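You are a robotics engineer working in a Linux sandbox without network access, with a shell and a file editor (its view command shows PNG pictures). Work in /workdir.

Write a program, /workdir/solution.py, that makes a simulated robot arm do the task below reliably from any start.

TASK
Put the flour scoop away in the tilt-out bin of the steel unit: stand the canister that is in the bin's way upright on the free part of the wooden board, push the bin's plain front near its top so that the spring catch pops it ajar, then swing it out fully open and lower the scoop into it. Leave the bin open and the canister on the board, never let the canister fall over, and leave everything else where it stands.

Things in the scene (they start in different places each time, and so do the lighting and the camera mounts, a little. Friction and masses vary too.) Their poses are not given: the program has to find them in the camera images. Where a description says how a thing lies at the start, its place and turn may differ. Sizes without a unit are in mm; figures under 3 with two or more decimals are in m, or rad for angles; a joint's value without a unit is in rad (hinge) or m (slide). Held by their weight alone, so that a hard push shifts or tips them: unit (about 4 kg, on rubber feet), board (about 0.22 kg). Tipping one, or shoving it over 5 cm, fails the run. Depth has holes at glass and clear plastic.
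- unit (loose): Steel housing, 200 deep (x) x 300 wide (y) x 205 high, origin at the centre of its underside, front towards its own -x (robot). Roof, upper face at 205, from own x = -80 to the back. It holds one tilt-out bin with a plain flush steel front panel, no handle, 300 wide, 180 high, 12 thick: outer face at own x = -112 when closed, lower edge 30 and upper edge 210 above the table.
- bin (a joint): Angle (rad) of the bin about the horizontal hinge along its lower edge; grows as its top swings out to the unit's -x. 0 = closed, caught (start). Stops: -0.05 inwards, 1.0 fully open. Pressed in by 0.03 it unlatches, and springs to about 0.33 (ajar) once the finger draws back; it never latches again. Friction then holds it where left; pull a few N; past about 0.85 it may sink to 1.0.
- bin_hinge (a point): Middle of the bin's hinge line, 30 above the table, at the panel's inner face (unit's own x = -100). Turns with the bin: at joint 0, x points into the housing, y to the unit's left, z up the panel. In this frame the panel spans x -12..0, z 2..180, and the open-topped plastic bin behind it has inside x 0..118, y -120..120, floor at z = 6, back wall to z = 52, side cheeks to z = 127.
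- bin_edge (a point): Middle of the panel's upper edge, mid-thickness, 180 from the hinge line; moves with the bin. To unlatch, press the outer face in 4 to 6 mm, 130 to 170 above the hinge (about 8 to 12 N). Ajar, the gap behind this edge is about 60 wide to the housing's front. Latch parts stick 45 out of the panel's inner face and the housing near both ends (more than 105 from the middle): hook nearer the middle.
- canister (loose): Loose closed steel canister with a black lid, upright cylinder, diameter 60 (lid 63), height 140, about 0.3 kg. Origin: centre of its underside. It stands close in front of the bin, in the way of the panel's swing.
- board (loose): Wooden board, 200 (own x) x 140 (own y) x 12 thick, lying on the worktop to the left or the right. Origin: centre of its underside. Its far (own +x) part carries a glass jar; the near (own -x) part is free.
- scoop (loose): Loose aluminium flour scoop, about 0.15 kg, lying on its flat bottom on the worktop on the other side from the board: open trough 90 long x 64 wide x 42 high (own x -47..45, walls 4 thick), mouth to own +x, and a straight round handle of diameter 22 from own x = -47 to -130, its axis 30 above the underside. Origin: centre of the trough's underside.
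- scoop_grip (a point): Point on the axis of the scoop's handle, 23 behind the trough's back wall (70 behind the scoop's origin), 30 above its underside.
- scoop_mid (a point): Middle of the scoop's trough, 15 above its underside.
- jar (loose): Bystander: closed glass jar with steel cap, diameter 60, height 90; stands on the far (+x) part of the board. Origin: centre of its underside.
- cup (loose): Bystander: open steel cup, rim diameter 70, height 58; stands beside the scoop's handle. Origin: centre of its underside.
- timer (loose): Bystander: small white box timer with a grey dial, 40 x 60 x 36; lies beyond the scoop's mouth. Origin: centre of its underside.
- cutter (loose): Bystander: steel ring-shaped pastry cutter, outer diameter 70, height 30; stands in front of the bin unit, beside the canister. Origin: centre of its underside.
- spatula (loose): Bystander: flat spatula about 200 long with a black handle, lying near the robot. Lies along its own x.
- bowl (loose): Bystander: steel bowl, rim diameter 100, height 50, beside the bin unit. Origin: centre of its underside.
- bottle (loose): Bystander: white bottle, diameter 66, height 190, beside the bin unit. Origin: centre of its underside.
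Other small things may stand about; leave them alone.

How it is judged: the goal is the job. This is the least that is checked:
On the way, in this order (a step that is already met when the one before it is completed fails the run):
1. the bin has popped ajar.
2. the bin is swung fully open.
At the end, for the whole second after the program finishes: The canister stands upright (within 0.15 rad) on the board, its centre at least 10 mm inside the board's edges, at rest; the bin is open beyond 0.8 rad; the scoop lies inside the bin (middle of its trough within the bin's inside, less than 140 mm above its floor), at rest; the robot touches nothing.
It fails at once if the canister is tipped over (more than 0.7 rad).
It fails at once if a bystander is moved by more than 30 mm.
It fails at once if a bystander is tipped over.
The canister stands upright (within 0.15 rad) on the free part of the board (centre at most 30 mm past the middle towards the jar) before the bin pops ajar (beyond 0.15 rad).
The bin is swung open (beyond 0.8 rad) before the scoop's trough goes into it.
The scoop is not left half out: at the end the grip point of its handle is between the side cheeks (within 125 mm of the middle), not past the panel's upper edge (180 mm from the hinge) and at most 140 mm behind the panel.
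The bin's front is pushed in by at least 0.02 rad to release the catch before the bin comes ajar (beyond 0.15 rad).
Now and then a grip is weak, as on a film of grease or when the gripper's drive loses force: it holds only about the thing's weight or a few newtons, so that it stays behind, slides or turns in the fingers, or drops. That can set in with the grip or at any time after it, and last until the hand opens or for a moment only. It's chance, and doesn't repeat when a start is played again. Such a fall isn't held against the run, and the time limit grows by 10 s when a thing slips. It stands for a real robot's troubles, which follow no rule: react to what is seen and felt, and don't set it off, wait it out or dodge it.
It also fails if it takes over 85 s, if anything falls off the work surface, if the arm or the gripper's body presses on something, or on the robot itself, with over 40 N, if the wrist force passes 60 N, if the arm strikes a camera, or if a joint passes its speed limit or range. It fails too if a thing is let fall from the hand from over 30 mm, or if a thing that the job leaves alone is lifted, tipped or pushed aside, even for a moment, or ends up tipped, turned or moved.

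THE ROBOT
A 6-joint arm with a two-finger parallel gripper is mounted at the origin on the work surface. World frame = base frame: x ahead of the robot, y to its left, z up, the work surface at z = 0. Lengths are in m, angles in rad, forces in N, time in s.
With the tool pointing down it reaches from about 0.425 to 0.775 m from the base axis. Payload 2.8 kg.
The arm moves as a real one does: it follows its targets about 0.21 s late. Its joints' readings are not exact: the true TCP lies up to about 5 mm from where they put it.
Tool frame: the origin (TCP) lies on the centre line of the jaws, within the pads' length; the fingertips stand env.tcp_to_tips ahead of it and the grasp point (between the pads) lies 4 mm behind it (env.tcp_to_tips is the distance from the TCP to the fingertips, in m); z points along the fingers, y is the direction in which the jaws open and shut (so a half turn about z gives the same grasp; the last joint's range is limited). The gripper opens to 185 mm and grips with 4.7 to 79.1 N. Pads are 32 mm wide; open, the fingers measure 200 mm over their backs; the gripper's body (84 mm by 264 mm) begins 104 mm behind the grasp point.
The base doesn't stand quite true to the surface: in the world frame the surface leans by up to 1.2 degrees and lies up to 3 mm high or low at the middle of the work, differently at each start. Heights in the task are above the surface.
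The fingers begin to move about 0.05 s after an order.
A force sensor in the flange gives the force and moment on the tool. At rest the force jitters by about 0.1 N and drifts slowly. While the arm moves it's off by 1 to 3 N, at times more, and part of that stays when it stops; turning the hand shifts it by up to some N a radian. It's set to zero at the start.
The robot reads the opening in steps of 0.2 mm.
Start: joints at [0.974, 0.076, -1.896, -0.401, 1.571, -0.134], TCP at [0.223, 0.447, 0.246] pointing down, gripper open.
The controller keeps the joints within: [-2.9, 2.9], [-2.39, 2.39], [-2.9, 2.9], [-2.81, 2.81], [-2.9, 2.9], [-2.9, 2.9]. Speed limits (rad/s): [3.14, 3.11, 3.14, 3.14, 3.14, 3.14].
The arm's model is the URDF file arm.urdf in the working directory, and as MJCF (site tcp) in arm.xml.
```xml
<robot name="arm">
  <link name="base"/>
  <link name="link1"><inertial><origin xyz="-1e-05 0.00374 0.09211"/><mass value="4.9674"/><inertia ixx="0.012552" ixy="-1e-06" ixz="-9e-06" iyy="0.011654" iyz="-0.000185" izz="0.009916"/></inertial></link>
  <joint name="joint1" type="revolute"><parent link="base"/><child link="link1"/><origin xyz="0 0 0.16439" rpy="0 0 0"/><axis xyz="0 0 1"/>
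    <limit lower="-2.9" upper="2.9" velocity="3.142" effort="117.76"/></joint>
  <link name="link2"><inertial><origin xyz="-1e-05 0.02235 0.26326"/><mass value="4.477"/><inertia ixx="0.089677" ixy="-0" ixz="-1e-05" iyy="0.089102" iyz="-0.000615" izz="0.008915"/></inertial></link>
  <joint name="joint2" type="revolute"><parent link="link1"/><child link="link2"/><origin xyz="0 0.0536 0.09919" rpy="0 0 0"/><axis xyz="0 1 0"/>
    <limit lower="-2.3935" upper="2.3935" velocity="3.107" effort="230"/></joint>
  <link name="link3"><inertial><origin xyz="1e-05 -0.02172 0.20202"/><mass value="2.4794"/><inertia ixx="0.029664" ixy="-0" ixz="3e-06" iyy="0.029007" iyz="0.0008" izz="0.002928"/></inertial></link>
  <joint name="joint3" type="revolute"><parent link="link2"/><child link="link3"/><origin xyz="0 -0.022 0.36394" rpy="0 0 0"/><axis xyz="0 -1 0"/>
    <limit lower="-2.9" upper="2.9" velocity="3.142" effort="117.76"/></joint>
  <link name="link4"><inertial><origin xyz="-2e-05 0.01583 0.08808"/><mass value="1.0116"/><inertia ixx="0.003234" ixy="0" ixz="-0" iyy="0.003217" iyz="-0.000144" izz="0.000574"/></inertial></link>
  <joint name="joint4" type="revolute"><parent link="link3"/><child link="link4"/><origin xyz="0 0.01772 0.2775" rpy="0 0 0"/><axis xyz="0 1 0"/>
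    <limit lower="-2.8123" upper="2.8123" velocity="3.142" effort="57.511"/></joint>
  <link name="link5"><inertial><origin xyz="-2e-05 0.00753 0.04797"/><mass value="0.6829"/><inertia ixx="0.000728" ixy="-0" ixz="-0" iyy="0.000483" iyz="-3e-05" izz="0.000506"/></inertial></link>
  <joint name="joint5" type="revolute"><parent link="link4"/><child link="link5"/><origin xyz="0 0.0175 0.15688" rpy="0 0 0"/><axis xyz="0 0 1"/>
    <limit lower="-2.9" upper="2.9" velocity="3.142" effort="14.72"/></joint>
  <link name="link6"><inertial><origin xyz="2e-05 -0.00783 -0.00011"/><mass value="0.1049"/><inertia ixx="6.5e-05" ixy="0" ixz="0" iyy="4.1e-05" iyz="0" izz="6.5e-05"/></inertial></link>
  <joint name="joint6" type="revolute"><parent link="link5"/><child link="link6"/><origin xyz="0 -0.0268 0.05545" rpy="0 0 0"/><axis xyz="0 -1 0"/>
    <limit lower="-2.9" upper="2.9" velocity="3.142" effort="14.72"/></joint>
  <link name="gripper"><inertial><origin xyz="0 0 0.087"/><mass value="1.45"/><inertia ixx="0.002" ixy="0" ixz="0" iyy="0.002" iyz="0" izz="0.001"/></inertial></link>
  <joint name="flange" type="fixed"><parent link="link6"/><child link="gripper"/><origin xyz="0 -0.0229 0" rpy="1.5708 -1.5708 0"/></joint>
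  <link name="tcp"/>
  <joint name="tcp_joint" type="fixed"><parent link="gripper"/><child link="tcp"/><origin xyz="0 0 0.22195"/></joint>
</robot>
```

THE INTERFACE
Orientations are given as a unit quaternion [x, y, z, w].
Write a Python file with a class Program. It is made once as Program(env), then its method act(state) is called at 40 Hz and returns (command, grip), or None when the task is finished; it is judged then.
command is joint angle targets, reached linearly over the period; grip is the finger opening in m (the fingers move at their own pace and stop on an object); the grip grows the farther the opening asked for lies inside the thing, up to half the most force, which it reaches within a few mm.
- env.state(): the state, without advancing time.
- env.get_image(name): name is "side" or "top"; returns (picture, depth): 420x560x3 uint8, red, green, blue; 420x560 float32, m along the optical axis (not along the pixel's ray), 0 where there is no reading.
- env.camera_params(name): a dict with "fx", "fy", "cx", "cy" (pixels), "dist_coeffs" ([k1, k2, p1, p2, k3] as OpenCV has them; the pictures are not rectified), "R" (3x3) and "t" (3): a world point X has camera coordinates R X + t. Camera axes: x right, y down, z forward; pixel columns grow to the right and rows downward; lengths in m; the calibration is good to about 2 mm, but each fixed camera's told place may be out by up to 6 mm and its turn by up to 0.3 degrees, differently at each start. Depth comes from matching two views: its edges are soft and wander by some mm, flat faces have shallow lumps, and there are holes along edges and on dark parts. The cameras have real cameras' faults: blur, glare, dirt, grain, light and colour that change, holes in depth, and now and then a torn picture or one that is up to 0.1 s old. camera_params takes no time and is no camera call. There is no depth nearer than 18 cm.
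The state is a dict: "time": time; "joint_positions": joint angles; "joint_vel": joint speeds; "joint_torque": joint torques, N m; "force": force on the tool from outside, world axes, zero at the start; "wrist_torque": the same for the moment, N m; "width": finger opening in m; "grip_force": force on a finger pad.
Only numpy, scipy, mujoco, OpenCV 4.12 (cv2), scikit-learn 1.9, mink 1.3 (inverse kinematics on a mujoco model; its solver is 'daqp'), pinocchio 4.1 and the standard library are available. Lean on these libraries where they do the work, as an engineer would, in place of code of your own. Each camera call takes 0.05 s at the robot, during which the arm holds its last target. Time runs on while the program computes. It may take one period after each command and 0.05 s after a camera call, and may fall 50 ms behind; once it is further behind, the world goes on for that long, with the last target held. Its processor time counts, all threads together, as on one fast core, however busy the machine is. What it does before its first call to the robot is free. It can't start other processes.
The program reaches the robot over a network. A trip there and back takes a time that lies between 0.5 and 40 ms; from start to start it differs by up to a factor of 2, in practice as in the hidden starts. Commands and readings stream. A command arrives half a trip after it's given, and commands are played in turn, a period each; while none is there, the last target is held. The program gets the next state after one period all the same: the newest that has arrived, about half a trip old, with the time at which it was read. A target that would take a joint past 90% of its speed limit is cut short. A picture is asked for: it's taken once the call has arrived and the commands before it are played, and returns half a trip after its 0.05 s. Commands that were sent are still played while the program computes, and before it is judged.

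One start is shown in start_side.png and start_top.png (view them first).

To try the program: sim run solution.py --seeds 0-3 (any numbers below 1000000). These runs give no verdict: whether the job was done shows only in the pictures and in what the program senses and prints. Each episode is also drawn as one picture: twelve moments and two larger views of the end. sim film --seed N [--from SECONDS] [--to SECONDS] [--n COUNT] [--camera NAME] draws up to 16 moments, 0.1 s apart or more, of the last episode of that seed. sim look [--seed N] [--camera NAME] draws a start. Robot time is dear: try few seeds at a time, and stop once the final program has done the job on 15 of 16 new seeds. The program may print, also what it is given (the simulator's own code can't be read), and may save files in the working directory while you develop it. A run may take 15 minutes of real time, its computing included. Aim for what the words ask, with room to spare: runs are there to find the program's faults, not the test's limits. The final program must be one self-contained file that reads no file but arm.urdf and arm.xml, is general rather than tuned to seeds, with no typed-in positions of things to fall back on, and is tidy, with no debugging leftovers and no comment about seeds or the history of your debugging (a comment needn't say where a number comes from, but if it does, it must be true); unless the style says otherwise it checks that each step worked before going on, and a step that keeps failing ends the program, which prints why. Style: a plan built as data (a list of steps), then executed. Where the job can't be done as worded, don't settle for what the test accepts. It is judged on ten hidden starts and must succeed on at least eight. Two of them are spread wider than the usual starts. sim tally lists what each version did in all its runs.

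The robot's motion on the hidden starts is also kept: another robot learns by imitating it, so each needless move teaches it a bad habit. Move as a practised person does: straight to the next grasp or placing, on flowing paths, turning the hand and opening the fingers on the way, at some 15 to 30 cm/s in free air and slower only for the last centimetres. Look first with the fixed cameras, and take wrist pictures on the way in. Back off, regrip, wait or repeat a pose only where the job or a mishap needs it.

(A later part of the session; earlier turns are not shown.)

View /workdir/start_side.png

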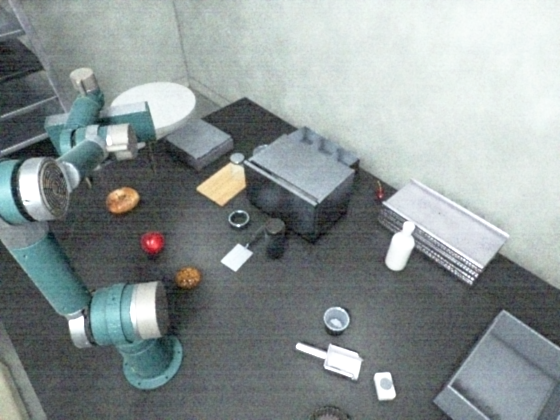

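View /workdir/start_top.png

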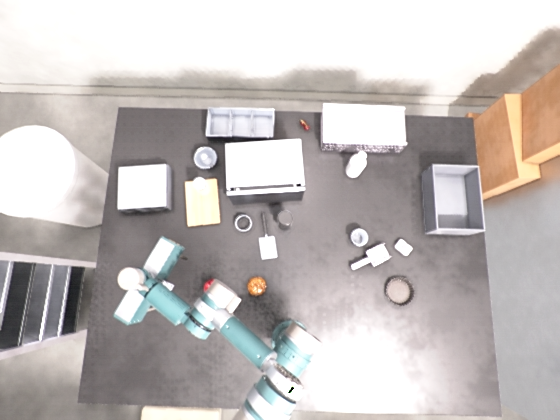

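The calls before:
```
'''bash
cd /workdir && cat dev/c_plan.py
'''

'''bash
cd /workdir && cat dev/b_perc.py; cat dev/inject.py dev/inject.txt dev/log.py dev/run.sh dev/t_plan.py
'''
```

```text
# ------------------------------------------------------------------ planning

BODY_POINTS = np.vstack([
    lattice(np.linspace(-1, 1, 5) * BODY_HALF[0], np.linspace(-1, 1, 15) * BODY_HALF[1], [-BODY_BEHIND_TCP]),
    lattice([-BODY_HALF[0], BODY_HALF[0]], np.linspace(-1, 1, 9) * BODY_HALF[1], [-0.15, -0.19])])


def finger_points(opening, tips):
    side = opening / 2 + FINGER_THICKNESS
    return lattice([-PAD_HALF_WIDTH, 0, PAD_HALF_WIDTH], [-side, side], [tips, -0.04])


def disc_points(centre, radius):
    turn = np.linspace(0, 2 * np.pi, 16, endpoint=False)
    rim = np.c_[np.cos(turn), np.sin(turn), 0 * turn] * radius
    return np.vstack([rim, rim / 2]) + centre


def unit_points(unit, angle):
    """Points all over the upper faces of the housing, of the bin at this angle, and of their latch parts."""
    def face(low, high):
        return lattice(*[np.linspace(a, b, int((b - a) / 0.003) + 1) for a, b in zip(low, high)])
    w = UNIT_HIGH[1]
    fixed = [face([HINGE[0], -w, ROOF_HEIGHT], [UNIT_HIGH[0], w, ROOF_HEIGHT])]
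    moving = [face([0, -w, 0], [0, w, PANEL_HEIGHT]),
              face([-PANEL_THICKNESS, -w, PANEL_HEIGHT], [0, w, PANEL_HEIGHT]),
              face([0.118, -0.124, 0.052], [0.122, 0.124, 0.052])]
    for y in (-0.124, 0.120):
        moving += [face([0, y, height], [depth, y + 0.004, height])
                   for depth, height in ((0.07, 0.127), (0.10, 0.095), (0.122, 0.06))]
    for y in (-0.135, 0.105):
        moving.append(face([0, y, 0.17], [0.045, y + 0.03, 0.17]))
        fixed.append(face([HINGE[0] - min(0.045, 0.16 * max(angle, 0)), y, 0.19], [HINGE[0], y + 0.03, 0.19]))
    return np.vstack([Frame.at(unit).outer(np.vstack(fixed)), bin_frame(unit, angle).outer(np.vstack(moving))])


class Obstacles:
    """A height map of the things on the table, in layers that are each grown by one more cell."""

    def __init__(self, points):
        layer = np.full(MAP_SHAPE, -1.0, np.float32)
        np.maximum.at(layer, cells(points), points[:, 2])
        layers = [layer]
        for index in range(7):
            kernel = cv2.getStructuringElement(cv2.MORPH_CROSS if index % 3 else cv2.MORPH_RECT, (3, 3))
            layers.append(cv2.dilate(layers[-1], kernel) + CELL)
        self.layers = np.dstack(layers)

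    def room(self, points):
        """Room round a set of points, or round each of an array of sets; negative if it collides."""
        free = (self.layers[cells(points)] < points[..., 2:]).all(axis=-2)
        return (free.sum(-1) - 1) * CELL


def blend(waypoints, step):
    """Poses about `step` apart along a path through the waypoints, with its corners rounded."""
    waypoints = np.asarray(waypoints)
    legs = np.diff(waypoints, axis=0)
    lengths = np.maximum(span(legs), 1e-9)
    poses = [waypoints[0]]

    def curve(corner, end):
        t = np.linspace(0, 1, int((span(corner - poses[-1]) + span(end - corner)) / step) + 3)[1:, None]
        poses.extend((1 - t) ** 2 * poses[-1] + 2 * t * (1 - t) * corner + t ** 2 * end)
    for i, corner in enumerate(waypoints[1:-1]):
        before = min(lengths[i] / 2, 1.5 * lengths[i + 1], 0.12)
        after = min(lengths[i + 1] / 2, 1.5 * lengths[i], 0.12)
        entry = corner - legs[i] * before / lengths[i]
        if span(entry - poses[-1]) > 1e-5:
            curve((poses[-1] + entry) / 2, entry)
        curve(corner, corner + legs[i + 1] * after / lengths[i + 1])
    curve((poses[-1] + waypoints[-1]) / 2, waypoints[-1])
    return np.array(poses)


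def trajectory(waypoints, speed, slow_zones, acceleration=0.7):
    """One pose per control period along the blended path.

    A slow zone is a distance from the path's end and the speed limit within it.
    """
    poses = blend(waypoints, 0.001)
    steps = np.maximum(span(np.diff(poses, axis=0)), 1e-9)
    distance = np.r_[0, np.cumsum(steps)]
    limit = np.full(len(poses), speed)
    for length, slow in slow_zones:
        limit = np.where(distance > distance[-1] - length, np.minimum(limit, slow), limit)
    tangents = np.diff(poses, axis=0) / steps[:, None]
    curvature = np.r_[0, span(np.diff(tangents, axis=0)) / steps[1:], 0]
    squared = np.minimum(limit ** 2, acceleration / np.maximum(curvature, 1e-6))
    squared[[0, -1]] = 0
    gain = 2 * acceleration * distance
    squared = np.minimum.accumulate(squared - gain) + gain
    squared = np.minimum.accumulate((squared + gain)[::-1])[::-1] - gain
    speeds = np.sqrt(np.maximum(squared, 1e-4))
    times = np.r_[0, np.cumsum(2 * steps / (speeds[1:] + speeds[:-1]))]
    ticks = np.arange(DT, times[-1] + DT, DT)
    return np.column_stack([np.interp(ticks, times, column) for column in poses.T])


def arm_stretch(poses):
    """Distance from the shoulder to the forearm's end. The elbow is folded at 0.12 and straight at 0.64."""
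    pointing = hand_rotation(poses)[:, :, 2]
    wrist = poses[:, :3] - 0.272 * pointing
    radius = np.sqrt(np.maximum(apart(wrist, (0, 0)) ** 2 - 0.067 ** 2, 1e-6))
    azimuth = np.arctan2(wrist[:, 1], wrist[:, 0]) - np.arctan2(0.067, radius)
    tilt = np.arctan2(pointing[:, 0] * np.cos(azimuth) + pointing[:, 1] * np.sin(azimuth), -pointing[:, 2])
    return np.hypot(radius - 0.212 * np.cos(tilt), wrist[:, 2] - 0.212 * np.sin(tilt) - 0.264)


def route(obstacles, points, start, leave, goal, arrive):
    """Waypoints of a short, clear way from start to goal for these points fixed to the hand.

    It sets off along the offset `leave` and comes in from the offset `arrive`; in between it may
    climb, and swing round things on the robot's side.
    """
    def ramp(end, offset, cruise):
        offset = np.r_[offset[:2], max(offset[2], cruise - end[2])]
        return [end, shifted(end, offset)] if np.linalg.norm(offset) > 0.03 else [end]

    options = []
    lowest = min(start[2] + leave[2], goal[2] + arrive[2])
    for cruise, swing in product(np.arange(lowest, 0.37, 0.02), [None, *product((0.15, 0.5, 0.85), (0.05, 0.10, 0.16))]):
        out, back = ramp(start, leave, cruise), ramp(goal, arrive, cruise)
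        if swing:
            chord = back[-1] - out[-1]
            via, sideways = out[-1] + swing[0] * chord, np.cross(UP, chord[:3]) / (np.hypot(*chord[:2]) + 1e-9)
            out.append(shifted(via, -np.sign(sideways @ via[:3]) * swing[1] * sideways))
        waypoints = np.array(out + back[::-1])
        length = np.linalg.norm(np.diff(waypoints[:, :3], axis=0), axis=1).sum()
        options.append((length + 0.03 * bool(swing), waypoints))
    best_cost, best = np.inf, None
    for cost, waypoints in sorted(options, key=lambda option: option[0]):
        if cost >= best_cost:
            break
        poses = blend(waypoints, 0.015)
        room = obstacles.room(placed(poses, points))
        # Next to its ends the way cannot have much more room than the ends have.
        from_start, from_goal = span(poses - start), span(poses - goal)
        wanted = np.minimum(0.024, np.minimum(room[0] + 0.3 * from_start, room[-1] + 0.3 * from_goal))
        collides = (room < 0) & (np.minimum(from_start, from_goal) > 0.04)
        lack = np.maximum(wanted - room - 0.002, 0)
        strain = np.maximum(np.abs(arm_stretch(poses) - 0.40) - 0.215, 0)
        cost += (400 * lack ** 2 + 200 * strain ** 2).sum()
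        if cost < best_cost and not collides.any():
            best_cost, best = cost, waypoints
    if best is None:
        raise StepFailed("there is no clear way")
    return list(best[1:])


class Kinematics:
    """The arm's kinematics, for hand poses in the table frame."""

    def __init__(self):
        model = mujoco.MjModel.from_xml_path("arm.xml")
        self.configuration = mink.Configuration(model)
        self.task = mink.FrameTask("tcp", "site", position_cost=1.0, orientation_cost=0.3, lm_damping=0.05)
        self.limits = [mink.ConfigurationLimit(model)]
        self.table = Frame.at([0, 0, 0])

    def forward(self, joints):
        self.configuration.update(np.asarray(joints))
        tcp = self.configuration.data.site("tcp")
        pose = hand_pose(self.table.own(tcp.xpos), self.table.axes.T @ tcp.xmat.reshape(3, 3))
        pose[3] = joints[0] - joints[5] + wrap(pose[3] - joints[0] + joints[5])
        return pose

    def inverse(self, pose, joints, iterations):
        """Joints for the pose, found from these; and the error that is left."""
        self.configuration.update(np.asarray(joints))
        target = self.table @ Frame.of_hand(pose)
        self.task.set_target(mink.SE3.from_rotation_and_translation(mink.SO3.from_matrix(target.axes), target.origin))
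        for _ in range(iterations):
            velocity = mink.solve_ik(self.configuration, [self.task], 1.0, "daqp", damping=1e-6, limits=self.limits)
            self.configuration.integrate_inplace(velocity, 1.0)
            if np.abs(velocity).max() < 1e-3:
                break
        return self.configuration.q, np.linalg.norm(self.task.compute_error(self.configuration))

    def reachable(self, pose, obstacles):
        """The pose with its yaw wound to suit the last joint; None if the arm cannot safely hold it."""
        azimuth = np.arctan2(pose[1], pose[0]) - 0.12
        twist = np.clip(wrap(azimuth - pose[3]), -2.8, 2.8)
        joints, error = self.inverse(pose, [azimuth, 0.4, -1.7, -0.53, np.pi / 2, twist], 12)
        if error > 1e-3 or abs(joints[5]) > 2.75 or not -2.68 < joints[2] < -0.5:
            return None
        forearm_end, _, wrist = self.table.own(self.configuration.data.xpos[4:7])
        if np.hypot(*forearm_end[:2]) < 0.16 and forearm_end[2] < 0.36:
            return None
        if obstacles.room(np.linspace(forearm_end, wrist, 8) - 0.06 * UP) < 0.02:
            return None
        pose = pose.copy()
        pose[3] += 2 * np.pi * np.round((joints[0] - joints[5] - pose[3]) / (2 * np.pi))
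        return pose


@dataclass
class Grasp:
    pose: np.ndarray
    width: float  # of the thing between the pads
    opening: float  # of the fingers on the way in
    cost: float = 0.0


def scoop_grasps(scoop, obstacles, tips, options, costs, width, opening, least_room):
    """Those of the options that have room for the hand, the best first.

    An option is a hand pose in the scoop's frame, with its angles in degrees.
    """
    own = np.c_[options[:, :3], np.radians(options[:, 3:])]
    own[:, :3] += 0.003 * hand_rotation(own)[:, :, 2]
    fingers = finger_points(opening, tips)
    own[:, 2] += np.maximum(0.005 - placed(own, fingers)[..., 2].min(1), 0)
    poses = hand_pose(scoop.frame.outer(own[:, :3]), scoop.frame.axes @ hand_rotation(own))
    body = placed(poses, BODY_POINTS)
    room = np.minimum(obstacles.room(body), obstacles.room(placed(poses, fingers)) + 0.004)
    costs = costs + 50 * np.maximum(0.020 - room, 0) + 4000 * np.maximum(0.016 - room, 0) ** 2
    usable = (room >= least_room) & (body[..., 2].min(1) > 0.025) & (own[:, 2] < options[:, 2] + 0.003)
    return [Grasp(poses[i], width, opening, costs[i]) for i in np.argsort(costs) if usable[i]]


def handle_grasps(scoop, obstacles, tips):
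    """Grasps across the handle. Leaning back over it leaves the hand near upright in the sloping bin."""
    options = lattice(HANDLE_GRIPS, [0], [scoop.axis_height], [0], [0, 10, -10, 20, -20, 28, -28], [22, 12, 32, 2])
    costs = np.abs(options - options[0]) @ [8, 0, 0, 0, 0.023, 0.014]
    return scoop_grasps(scoop, obstacles, tips, options, costs, 2 * HANDLE_RADIUS, 0.050, 0.012)


def shifting_grasps(scoop, obstacles, tips):
    """Grasps that need not do for the bin, only to move the scoop on the table, the best first.

    They are across the handle at any tilt, across the trough, and lengthwise between the
    handle's end and the inside of the trough's back wall.
    """
    length = SCOOP_HEEL + TROUGH_WALL - SCOOP_END
    low, high = scoop.trough()
    axis = [0], [scoop.axis_height]
    kinds = [(lattice(HANDLE_GRIPS, *axis, [0], range(-36, 37, 4), range(-24, 49, 6)), 2 * HANDLE_RADIUS, 0.046),
             (lattice([-0.02, 0.0, 0.02], [(low[1] + high[1]) / 2], [high[2] - 0.012], [0], [0, 9, -9], range(-42, 19, 6)),
              high[1] - low[1], high[1] - low[1] + 0.028)]
    if scoop.quarter_turns == 0:
        kinds.append((lattice([SCOOP_END + length / 2], *axis, [90], [0], range(-20, 21, 5)), length, length + 0.03))
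    grasps = []
    for options, width, opening in kinds:
        costs = np.abs(options[:, 3:]) @ [0.003, 0.023, 0.014] + 3 * np.abs(options[:, 0] + 0.03)
        grasps += scoop_grasps(scoop, obstacles, tips, options, costs, width, opening, 0.008)
    return sorted(grasps, key=lambda grasp: grasp.cost)


def bin_placements(held, unit, obstacles, pitches=(0, -8, -16)):
    """Hand poses that lay the held scoop on the open panel, mouth at the bin's floor, as (cost, pose), the best first.

    The pitches are by how many degrees the scoop may be steeper than the panel.
    """
    frame = bin_frame(unit, BIN_OPEN)
    angles = np.radians(lattice([0, 10, -10, 20, -20], pitches, [0, 8, -8, 16, -16]))
    in_bin = rot("y", np.pi / 2) @ rot("ZYX", angles) @ held.frame.axes.T
    outline = held.outline() @ np.swapaxes(in_bin, 1, 2)
    low, high = outline.min(1), outline.max(1)
    positions = np.c_[-low[:, 0], -(low[:, 1] + high[:, 1]) / 2, BIN_FLOOR + 0.008 - low[:, 2]]
    poses = hand_pose(frame.outer(positions), frame.axes @ in_bin)
    room = obstacles.room(placed(poses, BODY_POINTS))
    cost = np.abs(angles).sum(1) + 40 * np.maximum(0.020 - room, 0)
    return [(cost[i], poses[i]) for i in np.argsort(cost) if room[i] >= 0.012]
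```

```text
# ---------------------------------------------------------------- perception

class Camera:
    """A fixed depth camera that gives points in the table frame."""

    def __init__(self, env, name):
        self.env, self.name = env, name
        params = env.camera_params(name)
        matrix = np.array([[params["fx"], 0, params["cx"]], [0, params["fy"], params["cy"]], [0, 0, 1]])
        pixels = np.dstack(np.meshgrid(np.arange(560.0), np.arange(420.0))).reshape(-1, 1, 2)
        normalised = cv2.undistortPoints(pixels, matrix, np.asarray(params["dist_coeffs"]))[:, 0]
        rotation = np.asarray(params["R"])
        self.origin = -rotation.T @ params["t"]
        rays = np.c_[normalised, np.ones(len(normalised))] @ rotation
        self.used = np.zeros(len(rays), bool)
        for height in (0.0, MAP_CEILING):
            self.used |= on_map(self.origin + rays * ((height - self.origin[2]) / rays[:, 2:]))
        self.rays = rays[self.used]

    def depth(self, frames):
        return np.median([self.env.get_image(self.name)[1].ravel()[self.used] for _ in range(frames)], axis=0)

    def level(self, depth):
        """Fit the work surface, make it z = 0 and return it as (x slope, y slope, height)."""
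        points = (self.origin + self.rays * depth[:, None])[::5]
        points = points[on_map(points)]
        design = np.c_[points[:, :2] - MAP_MIDDLE, np.ones(len(points))]
        plane = np.zeros(3)
        for band in (0.03, 0.015, 0.008, 0.005, 0.004):
            near = np.abs(points[:, 2] - design @ plane) < band
            plane = np.linalg.lstsq(design[near], points[near, 2], rcond=None)[0]
        table = table_frame(plane)
        self.rays, self.origin = self.rays @ table.axes, table.own(self.origin)
        return plane

    def points(self, depth, ceiling=MAP_CEILING):
        """The points on the map, without what is above the ceiling and without smeared edges."""
        points = self.origin + self.rays * depth[:, None]
        arm = self.nearby_max((depth > 0) & (points[:, 2] > ceiling), 7) > 0
        nearest = -self.nearby_max(np.where(depth > 0, -depth, -np.inf), 3)
        smeared = (depth - nearest > 0.03) & (points[:, 2] > 0.02)
        return points[(depth > 0) & ~arm & ~smeared & on_map(points) & (points[:, 2] > -0.02)]

    def nearby_max(self, values, size):
        image = np.full(len(self.used), -np.inf, np.float32)
        image[self.used] = values
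        return cv2.dilate(image.reshape(420, 560), np.ones((size, size), np.uint8)).ravel()[self.used]


def table_frame(plane):
    """The table frame in the base frame."""
    axes = Rotation.from_rotvec([plane[1], -plane[0], 0]).as_matrix()
    return Frame(axes, np.r_[MAP_MIDDLE, plane[2]] - axes @ np.r_[MAP_MIDDLE, 0])


def on_map(points):
    x, y = points[:, 0], points[:, 1]
    return (x > MAP_MIN[0]) & (x < MAP_MAX[0]) & (y > MAP_MIN[1]) & (y < MAP_MAX[1])


def without_strays(points):
    """Drop points with few neighbours: depth noise, not things."""
    distances, _ = KDTree(points).query(points, k=[8], distance_upper_bound=0.010)
    return points[np.isfinite(distances[:, 0])]


def cells(points):
    index = ((points[..., :2] - MAP_MIN) / CELL).astype(int)
    return np.clip(index[..., 0], 0, MAP_SHAPE[0] - 1), np.clip(index[..., 1], 0, MAP_SHAPE[1] - 1)


def height_map(points):
    """The highest point in each cell; NaN where nothing was seen."""
    heights = np.full(MAP_SHAPE, -1.0)
    np.maximum.at(heights, cells(points), points[:, 2])
    heights = np.where(heights > -1, heights, cv2.dilate(heights, np.ones((3, 3), np.uint8)))
    return np.where(heights > -1, heights, np.nan).astype(np.float32)


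def level_evidence(heights, level, tolerance):
    """+1 where the map is at this level, -1 where it is lower, else 0."""
    return (np.abs(heights - level) < tolerance).astype(np.float32) - (heights < level - tolerance)


def best_match(layers, template, reach, yaws, allowed=None):
    """Slide and turn a template over the map; return the best place and its score.

    template(x, y) gives one weight array per layer, for own coordinates within reach.
    Only places on the mask `allowed` count.
    """
    allowed = np.ones(MAP_SHAPE, bool) if allowed is None else allowed
    if not allowed.any():
        return np.zeros(3), -np.inf
    half = int(reach / CELL)
    rows, columns = ndimage.find_objects(allowed.astype(np.uint8))[0]
    layers = [np.pad(layer, half)[rows.start:rows.stop + 2 * half, columns.start:columns.stop + 2 * half]
              for layer in layers]
    gx, gy = np.mgrid[-half:half + 1, -half:half + 1] * CELL
    best = np.zeros(3), -np.inf
    for yaw in yaws:
        cos, sin = np.cos(yaw), np.sin(yaw)
        weights = template(cos * gx + sin * gy, cos * gy - sin * gx)
        score = sum(cv2.matchTemplate(layer, weight.astype(np.float32), cv2.TM_CCORR)
                    for layer, weight in zip(layers, weights))
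        score[~allowed[rows, columns]] = -np.inf
        peak = np.unravel_index(np.argmax(score), score.shape)
        if score[peak] > best[1]:
            cell = np.add(peak, [rows.start, columns.start])
            best = np.r_[MAP_MIN + (cell + 0.5) * CELL, yaw], score[peak]
    return best


def around(xy, radius):
    """Mask of the map's cells within radius of xy."""
    i, j = np.ogrid[:MAP_SHAPE[0], :MAP_SHAPE[1]]
    return np.hypot(MAP_MIN[0] + (i + 0.5) * CELL - xy[0], MAP_MIN[1] + (j + 0.5) * CELL - xy[1]) < radius


def within_reach():
    return around((0, 0), 0.85) & ~around((0, 0), 0.28)


def outline_template(inside):
    """Template for a flat shape, given as inside(x, y, margin); a full match scores 1."""
    def template(x, y):
        shape, rim = inside(x, y, 0.0), inside(x, y, 0.016)
        weights = 2.0 * shape - rim
        return [weights / rim.sum()]
    return template


def rectangle(low, high):
    return outline_template(lambda x, y, m: (x > low[0] - m) & (x < high[0] + m) & (y > low[1] - m) & (y < high[1] + m))


def find_unit(heights):
    """Rough place of the closed unit, from its roof."""
    template = rectangle(UNIT_LOW, UNIT_HIGH)
    evidence = level_evidence(heights, ROOF_HEIGHT, 0.012)
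    middle = MAP_MIN + CELL * np.median(np.argwhere(evidence > 0), axis=0) if (evidence > 0).any() else MAP_MIDDLE
    place, score = best_match([evidence], template, 0.21, np.arange(-0.75, 0.76, 0.05), around(middle, 0.08))
    if score < 0.4:
        raise StepFailed("the unit is not to be seen")
    return place


def fit_unit(points, place):
    """Refine the unit's place in one camera's points, from the roof's outline and the walls."""
    def outside(p, subset):
        return box_distance(Frame.at(p).own(subset)[:, :2], UNIT_LOW, UNIT_HIGH)

    def residuals(p, rim, walls):
        return np.r_[np.maximum(outside(p, rim) + 0.008, 0), outside(p, walls)]
    points = points[apart(points, place) < 0.21]
    for _ in range(2):
        edge, height = np.abs(outside(place, points)), points[:, 2]
        rim = points[(edge < 0.02) & (height > ROOF_HEIGHT - 0.009)]
        walls = points[(edge < 0.012) & (height > 0.065) & (height < 0.18)][::3]
        place = least_squares(residuals, place, args=(rim, walls), loss="soft_l1", f_scale=0.004, max_nfev=8).x
    return place


def find_disc(heights, level, radius, allowed):
    """Centre of a round lid at this level, or None."""
    template = outline_template(lambda x, y, margin: np.hypot(x, y) < radius + margin)
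    place, score = best_match([level_evidence(heights, level, 0.009)], template, radius + 0.02, [0.0], allowed)
    return place[:2] if score > 0.5 else None


def fit_disc(points, centre, level, radius):
    """Mean of the lid's points in one camera; None if too little of the lid is seen."""
    lid = points[np.abs(points[:, 2] - level) < 0.008, :2]
    lid = lid[apart(lid, centre) < radius + 0.018]
    if len(lid) < 40 or np.sqrt(np.linalg.eigvalsh(np.cov(lid.T))[0]) < 0.27 * radius:
        return None
    return lid.mean(0)


def still_standing(points, base):
    """Whether the canister's foot is seen at `base`, rather than the table that was under it."""
    distance, height = apart(points, base), points[:, 2] - base[2]
    foot = (distance < CANISTER_RADIUS + 0.01) & (height > 0.007) & (height < 0.022)
    bare = (distance < CANISTER_RADIUS - 0.008) & (height < 0.005)
    print("standing", foot.sum(), bare.sum())
    return foot.sum() >= 25 and bare.sum() < 6


def find_board(heights):
    """The board's place, with its own +x towards the jar."""
    evidence = level_evidence(cv2.medianBlur(np.nan_to_num(heights, nan=1.0), 3), BOARD_THICKNESS + 0.002, 0.007)
    cover = cv2.blur(evidence, (25, 25))
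    middle = MAP_MIN + CELL * np.array(np.unravel_index(np.argmax(cover), MAP_SHAPE))
    board, score = best_match([evidence], rectangle(-BOARD_HALF, BOARD_HALF), 0.145,
                              np.arange(-np.pi / 2, np.pi / 2, 0.05), around(middle, 0.08))
    jar = find_disc(heights, BOARD_THICKNESS + JAR_HEIGHT, JAR_RADIUS, around(board, 0.11))
    if score < 0.35 or jar is None:
        raise StepFailed("the board with the jar is not to be seen")
    if Frame.at(board).own(np.r_[jar, 0])[0] < 0:
        board[2] = wrap(board[2] + np.pi)
    return board


def find_scoop(points, allowed, attitudes=(0,)):
    """The scoop lying on z = 0 after one of these numbers of quarter turns, and the match's score.

    The scoop is None if there is no fair match.
    """
    heights = np.clip(np.nan_to_num(height_map(points)) - 0.002, 0, 0.09)
    middle = (SCOOP_END + SCOOP_MOUTH) / 2
    matches = []
    for turns in attitudes:
        def template(x, y, model=Scoop(Frame.at([0, 0, 0]), turns)):
            """Scores the share of the model's squared height that the map explains."""
            top = cv2.GaussianBlur(model.top(x + middle, y), (3, 3), 0)
            mask = cv2.dilate((top > 0).astype(np.uint8), np.ones((5, 5), np.uint8))
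            return np.array([2 * top, -1.0 * mask]) / (top ** 2).sum()
        yaws = np.arange(-np.pi, np.pi, np.pi / 18)
        matches.append((*best_match([heights, heights ** 2], template, 0.115, yaws, allowed), turns))
    place, score, turns = max(matches, key=lambda match: match[1])
    if score < 0.4:
        return None, score
    place = np.r_[Frame.at(place).outer([-middle, 0, 0])[:2], place[2]]
    points = points[(points[:, 2] > 0.015) & (apart(points, place) < 0.16)]
    points = points[Scoop(Frame.at(place), turns).distance(points) < 0.014]
    place = least_squares(lambda p: Scoop(Frame.at(p), turns).distance(points), place,
                          loss="soft_l1", f_scale=0.003, x_scale=[1, 1, 15], max_nfev=12).x
    return Scoop(Frame.at(place), turns), score


def refit_held_scoop(points, held):
    """The held scoop, turned about the jaws' axis and slid along its handle if the points show that.

    Both are in the tool frame. The scoop is changed only on clear evidence, as the hand hides much of it.
    """
    points = points[np.linalg.norm(points, axis=1) < 0.19]
    if len(points) < 30:
        return held
    points = points[::len(points) // 250 + 1]
    nose_down = held.frame.axes[1, 1]
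    options = [held.moved(Frame(np.eye(3), slide * held.frame.axes[:, 0])).moved(Frame(rot("y", nose_down * turn), np.zeros(3)))
               for slide, turn in product((0, 0.02, 0.04), np.radians(np.arange(0, 100, 10)))]
    support = np.array([np.exp(-(option.distance(points) / 0.008) ** 2).sum() for option in options])
    best = np.argmax(support)
    print("held", len(points), best, support[0].round(), support[best].round())
    return options[best] if support[best] > 1.4 * support[0] + 10 else held


def bin_angle(points, unit):
    """The bin's angle, from where the upper end of its panel is seen; None if that is hidden."""
    own = bin_frame(unit, 0).own(points[apart(points, unit) < 0.32])
    radius, angle = np.hypot(own[:, 0], own[:, 2]), np.arctan2(-own[:, 0], own[:, 2])
    edge = angle[(np.abs(own[:, 1]) < 0.10) & (np.abs(radius - PANEL_HEIGHT + 0.004) < 0.008) & (angle > -0.06)]
    votes = np.abs(edge - np.arange(0, 1.15, 0.02)[:, None]) < 0.06
    best = votes[np.argmax(votes.sum(1))]
    return np.median(edge[best]) - PANEL_THICKNESS / 2 / PANEL_HEIGHT if best.sum() >= 25 else None


def scoop_inside(points, unit):
    """Whether something is seen inside the open bin, clear of its walls, and nothing sticks out of it."""
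    own = without_strays(bin_frame(unit, BIN_OPEN).own(points[(apart(points, unit) < 0.42) & (points[:, 2] > 0.03)]))
    inside = box_distance(own, [0.016, -0.10, 0.025], [0.10, 0.10, 0.19]) < 0
    sticking_out = np.minimum(box_distance(own, [-0.01, -0.15, 0.222], [0.14, 0.15, 0.32]),
                              box_distance(own, [0.135, -0.10, 0.10], [0.20, 0.10, 0.32])) < 0
    print("contents", inside.sum(), sticking_out.sum())
    return inside.sum() >= 60 and sticking_out.sum() < 15



_P2=Program
class Program(_P2):
    """dev only: loosens the fingers to exercise the recoveries"""
    def __init__(s,env):
        t=env.camera_params('top')['t'];s.inj=[]
        for n,l in eval(open('dev/inject.txt').read()).items():
            if np.allclose(_pk.load(open(f'data/s{n}.pkl','rb'))['top_p']['t'],t): s.inj=[list(x)+[None] for x in l]
        super().__init__(env)
        h=s.job.hand;weak=h.grip_is_weak;h.hide=False;h.grip_is_weak=lambda:weak() and not h.hide
    def act(s,st):
        if getattr(s,'hide',0) and s.job.hand.held_width: st=dict(st,grip_force=39.5)
        r=super().act(st)
        if r is None: return r
        h=s.job.hand
        for x in s.inj:
            w,delay,dur,op,t0=x
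            if t0 is None and h.held_width==w: x[4]=t0=st['time']
            if t0 is not None and delay<=st['time']-t0<delay+dur:
                if h.held_width==w: r=(r[0],abs(op));s.hide=s.job.hand.hide=op<0
                else: x[2]=0;s.hide=h.hide=False
        return r
{7:[(0.060,1.0,5,0.0601),(0.022,1.0,0.17,0.0220)], 9:[(0.060,0.9,0.35,0.062),(0.022,1.0,0.3,0.0219)], 24:[(0.060,0.0,5,-0.0602),(0.022,1.4,0.22,0.0220)]}

import pickle as _pk, time as _tm
np.set_printoptions(precision=4,suppress=True,linewidth=200)
_P=Program
class Program(_P):
    def __init__(s,env):
        s.log=[];s.imgs=[];s.id=_tm.time_ns()
        class W:
            tcp_to_tips=env.tcp_to_tips
            camera_params=staticmethod(env.camera_params);state=staticmethod(env.state)
            def get_image(w,n):
                r=env.get_image(n);s.imgs.append((s.log[-1][0]['time'] if s.log else 0,n,r));return r
        s.cp={c:env.camera_params(c) for c in('top','side')}
        super().__init__(W())
    def act(s,st):
        try: r=super().act(st)
        except Exception:
            import traceback;traceback.print_exc(file=__import__('sys').stdout);r=None
        h=s.job.hand
        s.log.append((st,r,None if h.pose is None else h.pose.copy()))
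        if r is None:
            j=s.job
            n='data/r%d.pkl'%s.id;print(n)
            _pk.dump(dict(log=s.log,imgs=s.imgs,cp=s.cp,unit=j.unit,rot=h.kinematics.table.axes,off=h.kinematics.table.origin,cams=[(c.origin,c.rays,c.used) for c in (j.top,j.side)]),open(n,'wb'))
        return r
cd /workdir; sh dev/build.sh; sim run ${2:-dev/logged.py} --seeds $1 > /tmp/o; cat /tmp/o; cat /tmp/o >> dev/runs.txt; python3 - <<'X'
import re,os
for blk in re.split(r'(?m)^(?=seed )',open('/tmp/o').read()):
    m=re.search(r'seed (\d+):.*?(data/r\d+.pkl)',blk,re.S)
    if m: os.rename(m[2],f'data/run{m[1]}.pkl')
X
# kinematic dry run of the whole plan on the stored start pictures
import sys,pickle,time,io,contextlib
exec(open('solution.py').read())
cv2.setNumThreads(1)
np.set_printoptions(precision=2,suppress=True,linewidth=200)
class Env:
    tcp_to_tips=.008
    def __init__(s,n): s.d=pickle.load(open(f'data/s{n}.pkl','rb'));s.i=0;s.st=dict(s.d['st'])
    def camera_params(s,c): return s.d[c+'_p']
    def get_image(s,c): s.i+=1; return s.d[c][s.i%3]
    def state(s): return s.st
def dry(n):
    e=Env(n);p=Program(e);j=p.job;h=j.hand
    for s in PLAN:
        if s.check is Job.check_canister or s.check is Job.check_held_scoop: s.check=None
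        if s.check is Job.check_ajar: s.check=lambda j:setattr(j,'angle',.33)
        if s.check is Job.check_open: s.check=lambda j:setattr(j,'angle',1.)
        if s.check is Job.check_stowed: s.check=None
    global still_standing;still_standing=lambda *a:False
    def close(w):
        h.held_width=w;h.grip=w;e.st['width']=w;yield h.command(h.pose)
    h.close=close
    rooms=[];global route
    def route2(o,pts,start,leave,goal,arr):
        w=route0(o,pts,start,leave,goal,arr);ps=blend([start,*w],.005);r=o.room(placed(ps,pts))
        far=(span(ps-start)>.1)&(span(ps-goal)>.1)
        rooms.append('%d/%d/%d:%dw%.2f'%(r[0]*1e3,r[far].min()*1e3 if far.any() else 99,r[-1]*1e3,len(w),ps[:,2].max()));return w
    route=route2
    Q=[];E=[];T=[];out=io.StringIO();F=np.zeros(3)
    with contextlib.redirect_stdout(out):
      while 1:
        t=time.process_time();r=p.act(e.st);T.append(time.process_time()-t)
        if r is None:break
        Q.append(r[0]);E.append(span(h.kinematics.forward(r[0])-h.pose))
        f=np.zeros(3)
        if j.angle is None and j.presses==0:
            inw=Frame.at(j.unit).axes[:,0]
            if (h.pose-j.pressing(0))[:3]@inw>0: f=-9*inw
        e.st=dict(e.st,joint_positions=r[0],width=r[1],grip_force=39.,force=f,time=len(Q)*DT)
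    Q=np.array(Q);o=out.getvalue();g=j.grasp
    print(n,j.grip_height,'T%.1f'%(len(Q)*DT),'err%.1f'%(max(E)*1e3),'v%.2f'%(abs(np.diff(Q,axis=0)).max()/DT),'q3 %.2f %.2f q6 %.2f'%(Q[:,2].min(),Q[:,2].max(),abs(Q[:,5]).max()),'cpu',np.sort(T)[::-1][:3],g and np.degrees(g.pose[4:]).round(),*rooms)
    for l in o.splitlines():
        if any(k in l for k in('Failed','Stopped','shift G')) or l.startswith(' '):print('    ',l)
route0=route
if __name__=='__main__':
    for n in (map(int,sys.argv[1:]) if sys.argv[1:] else range(48)): dry(n)
```

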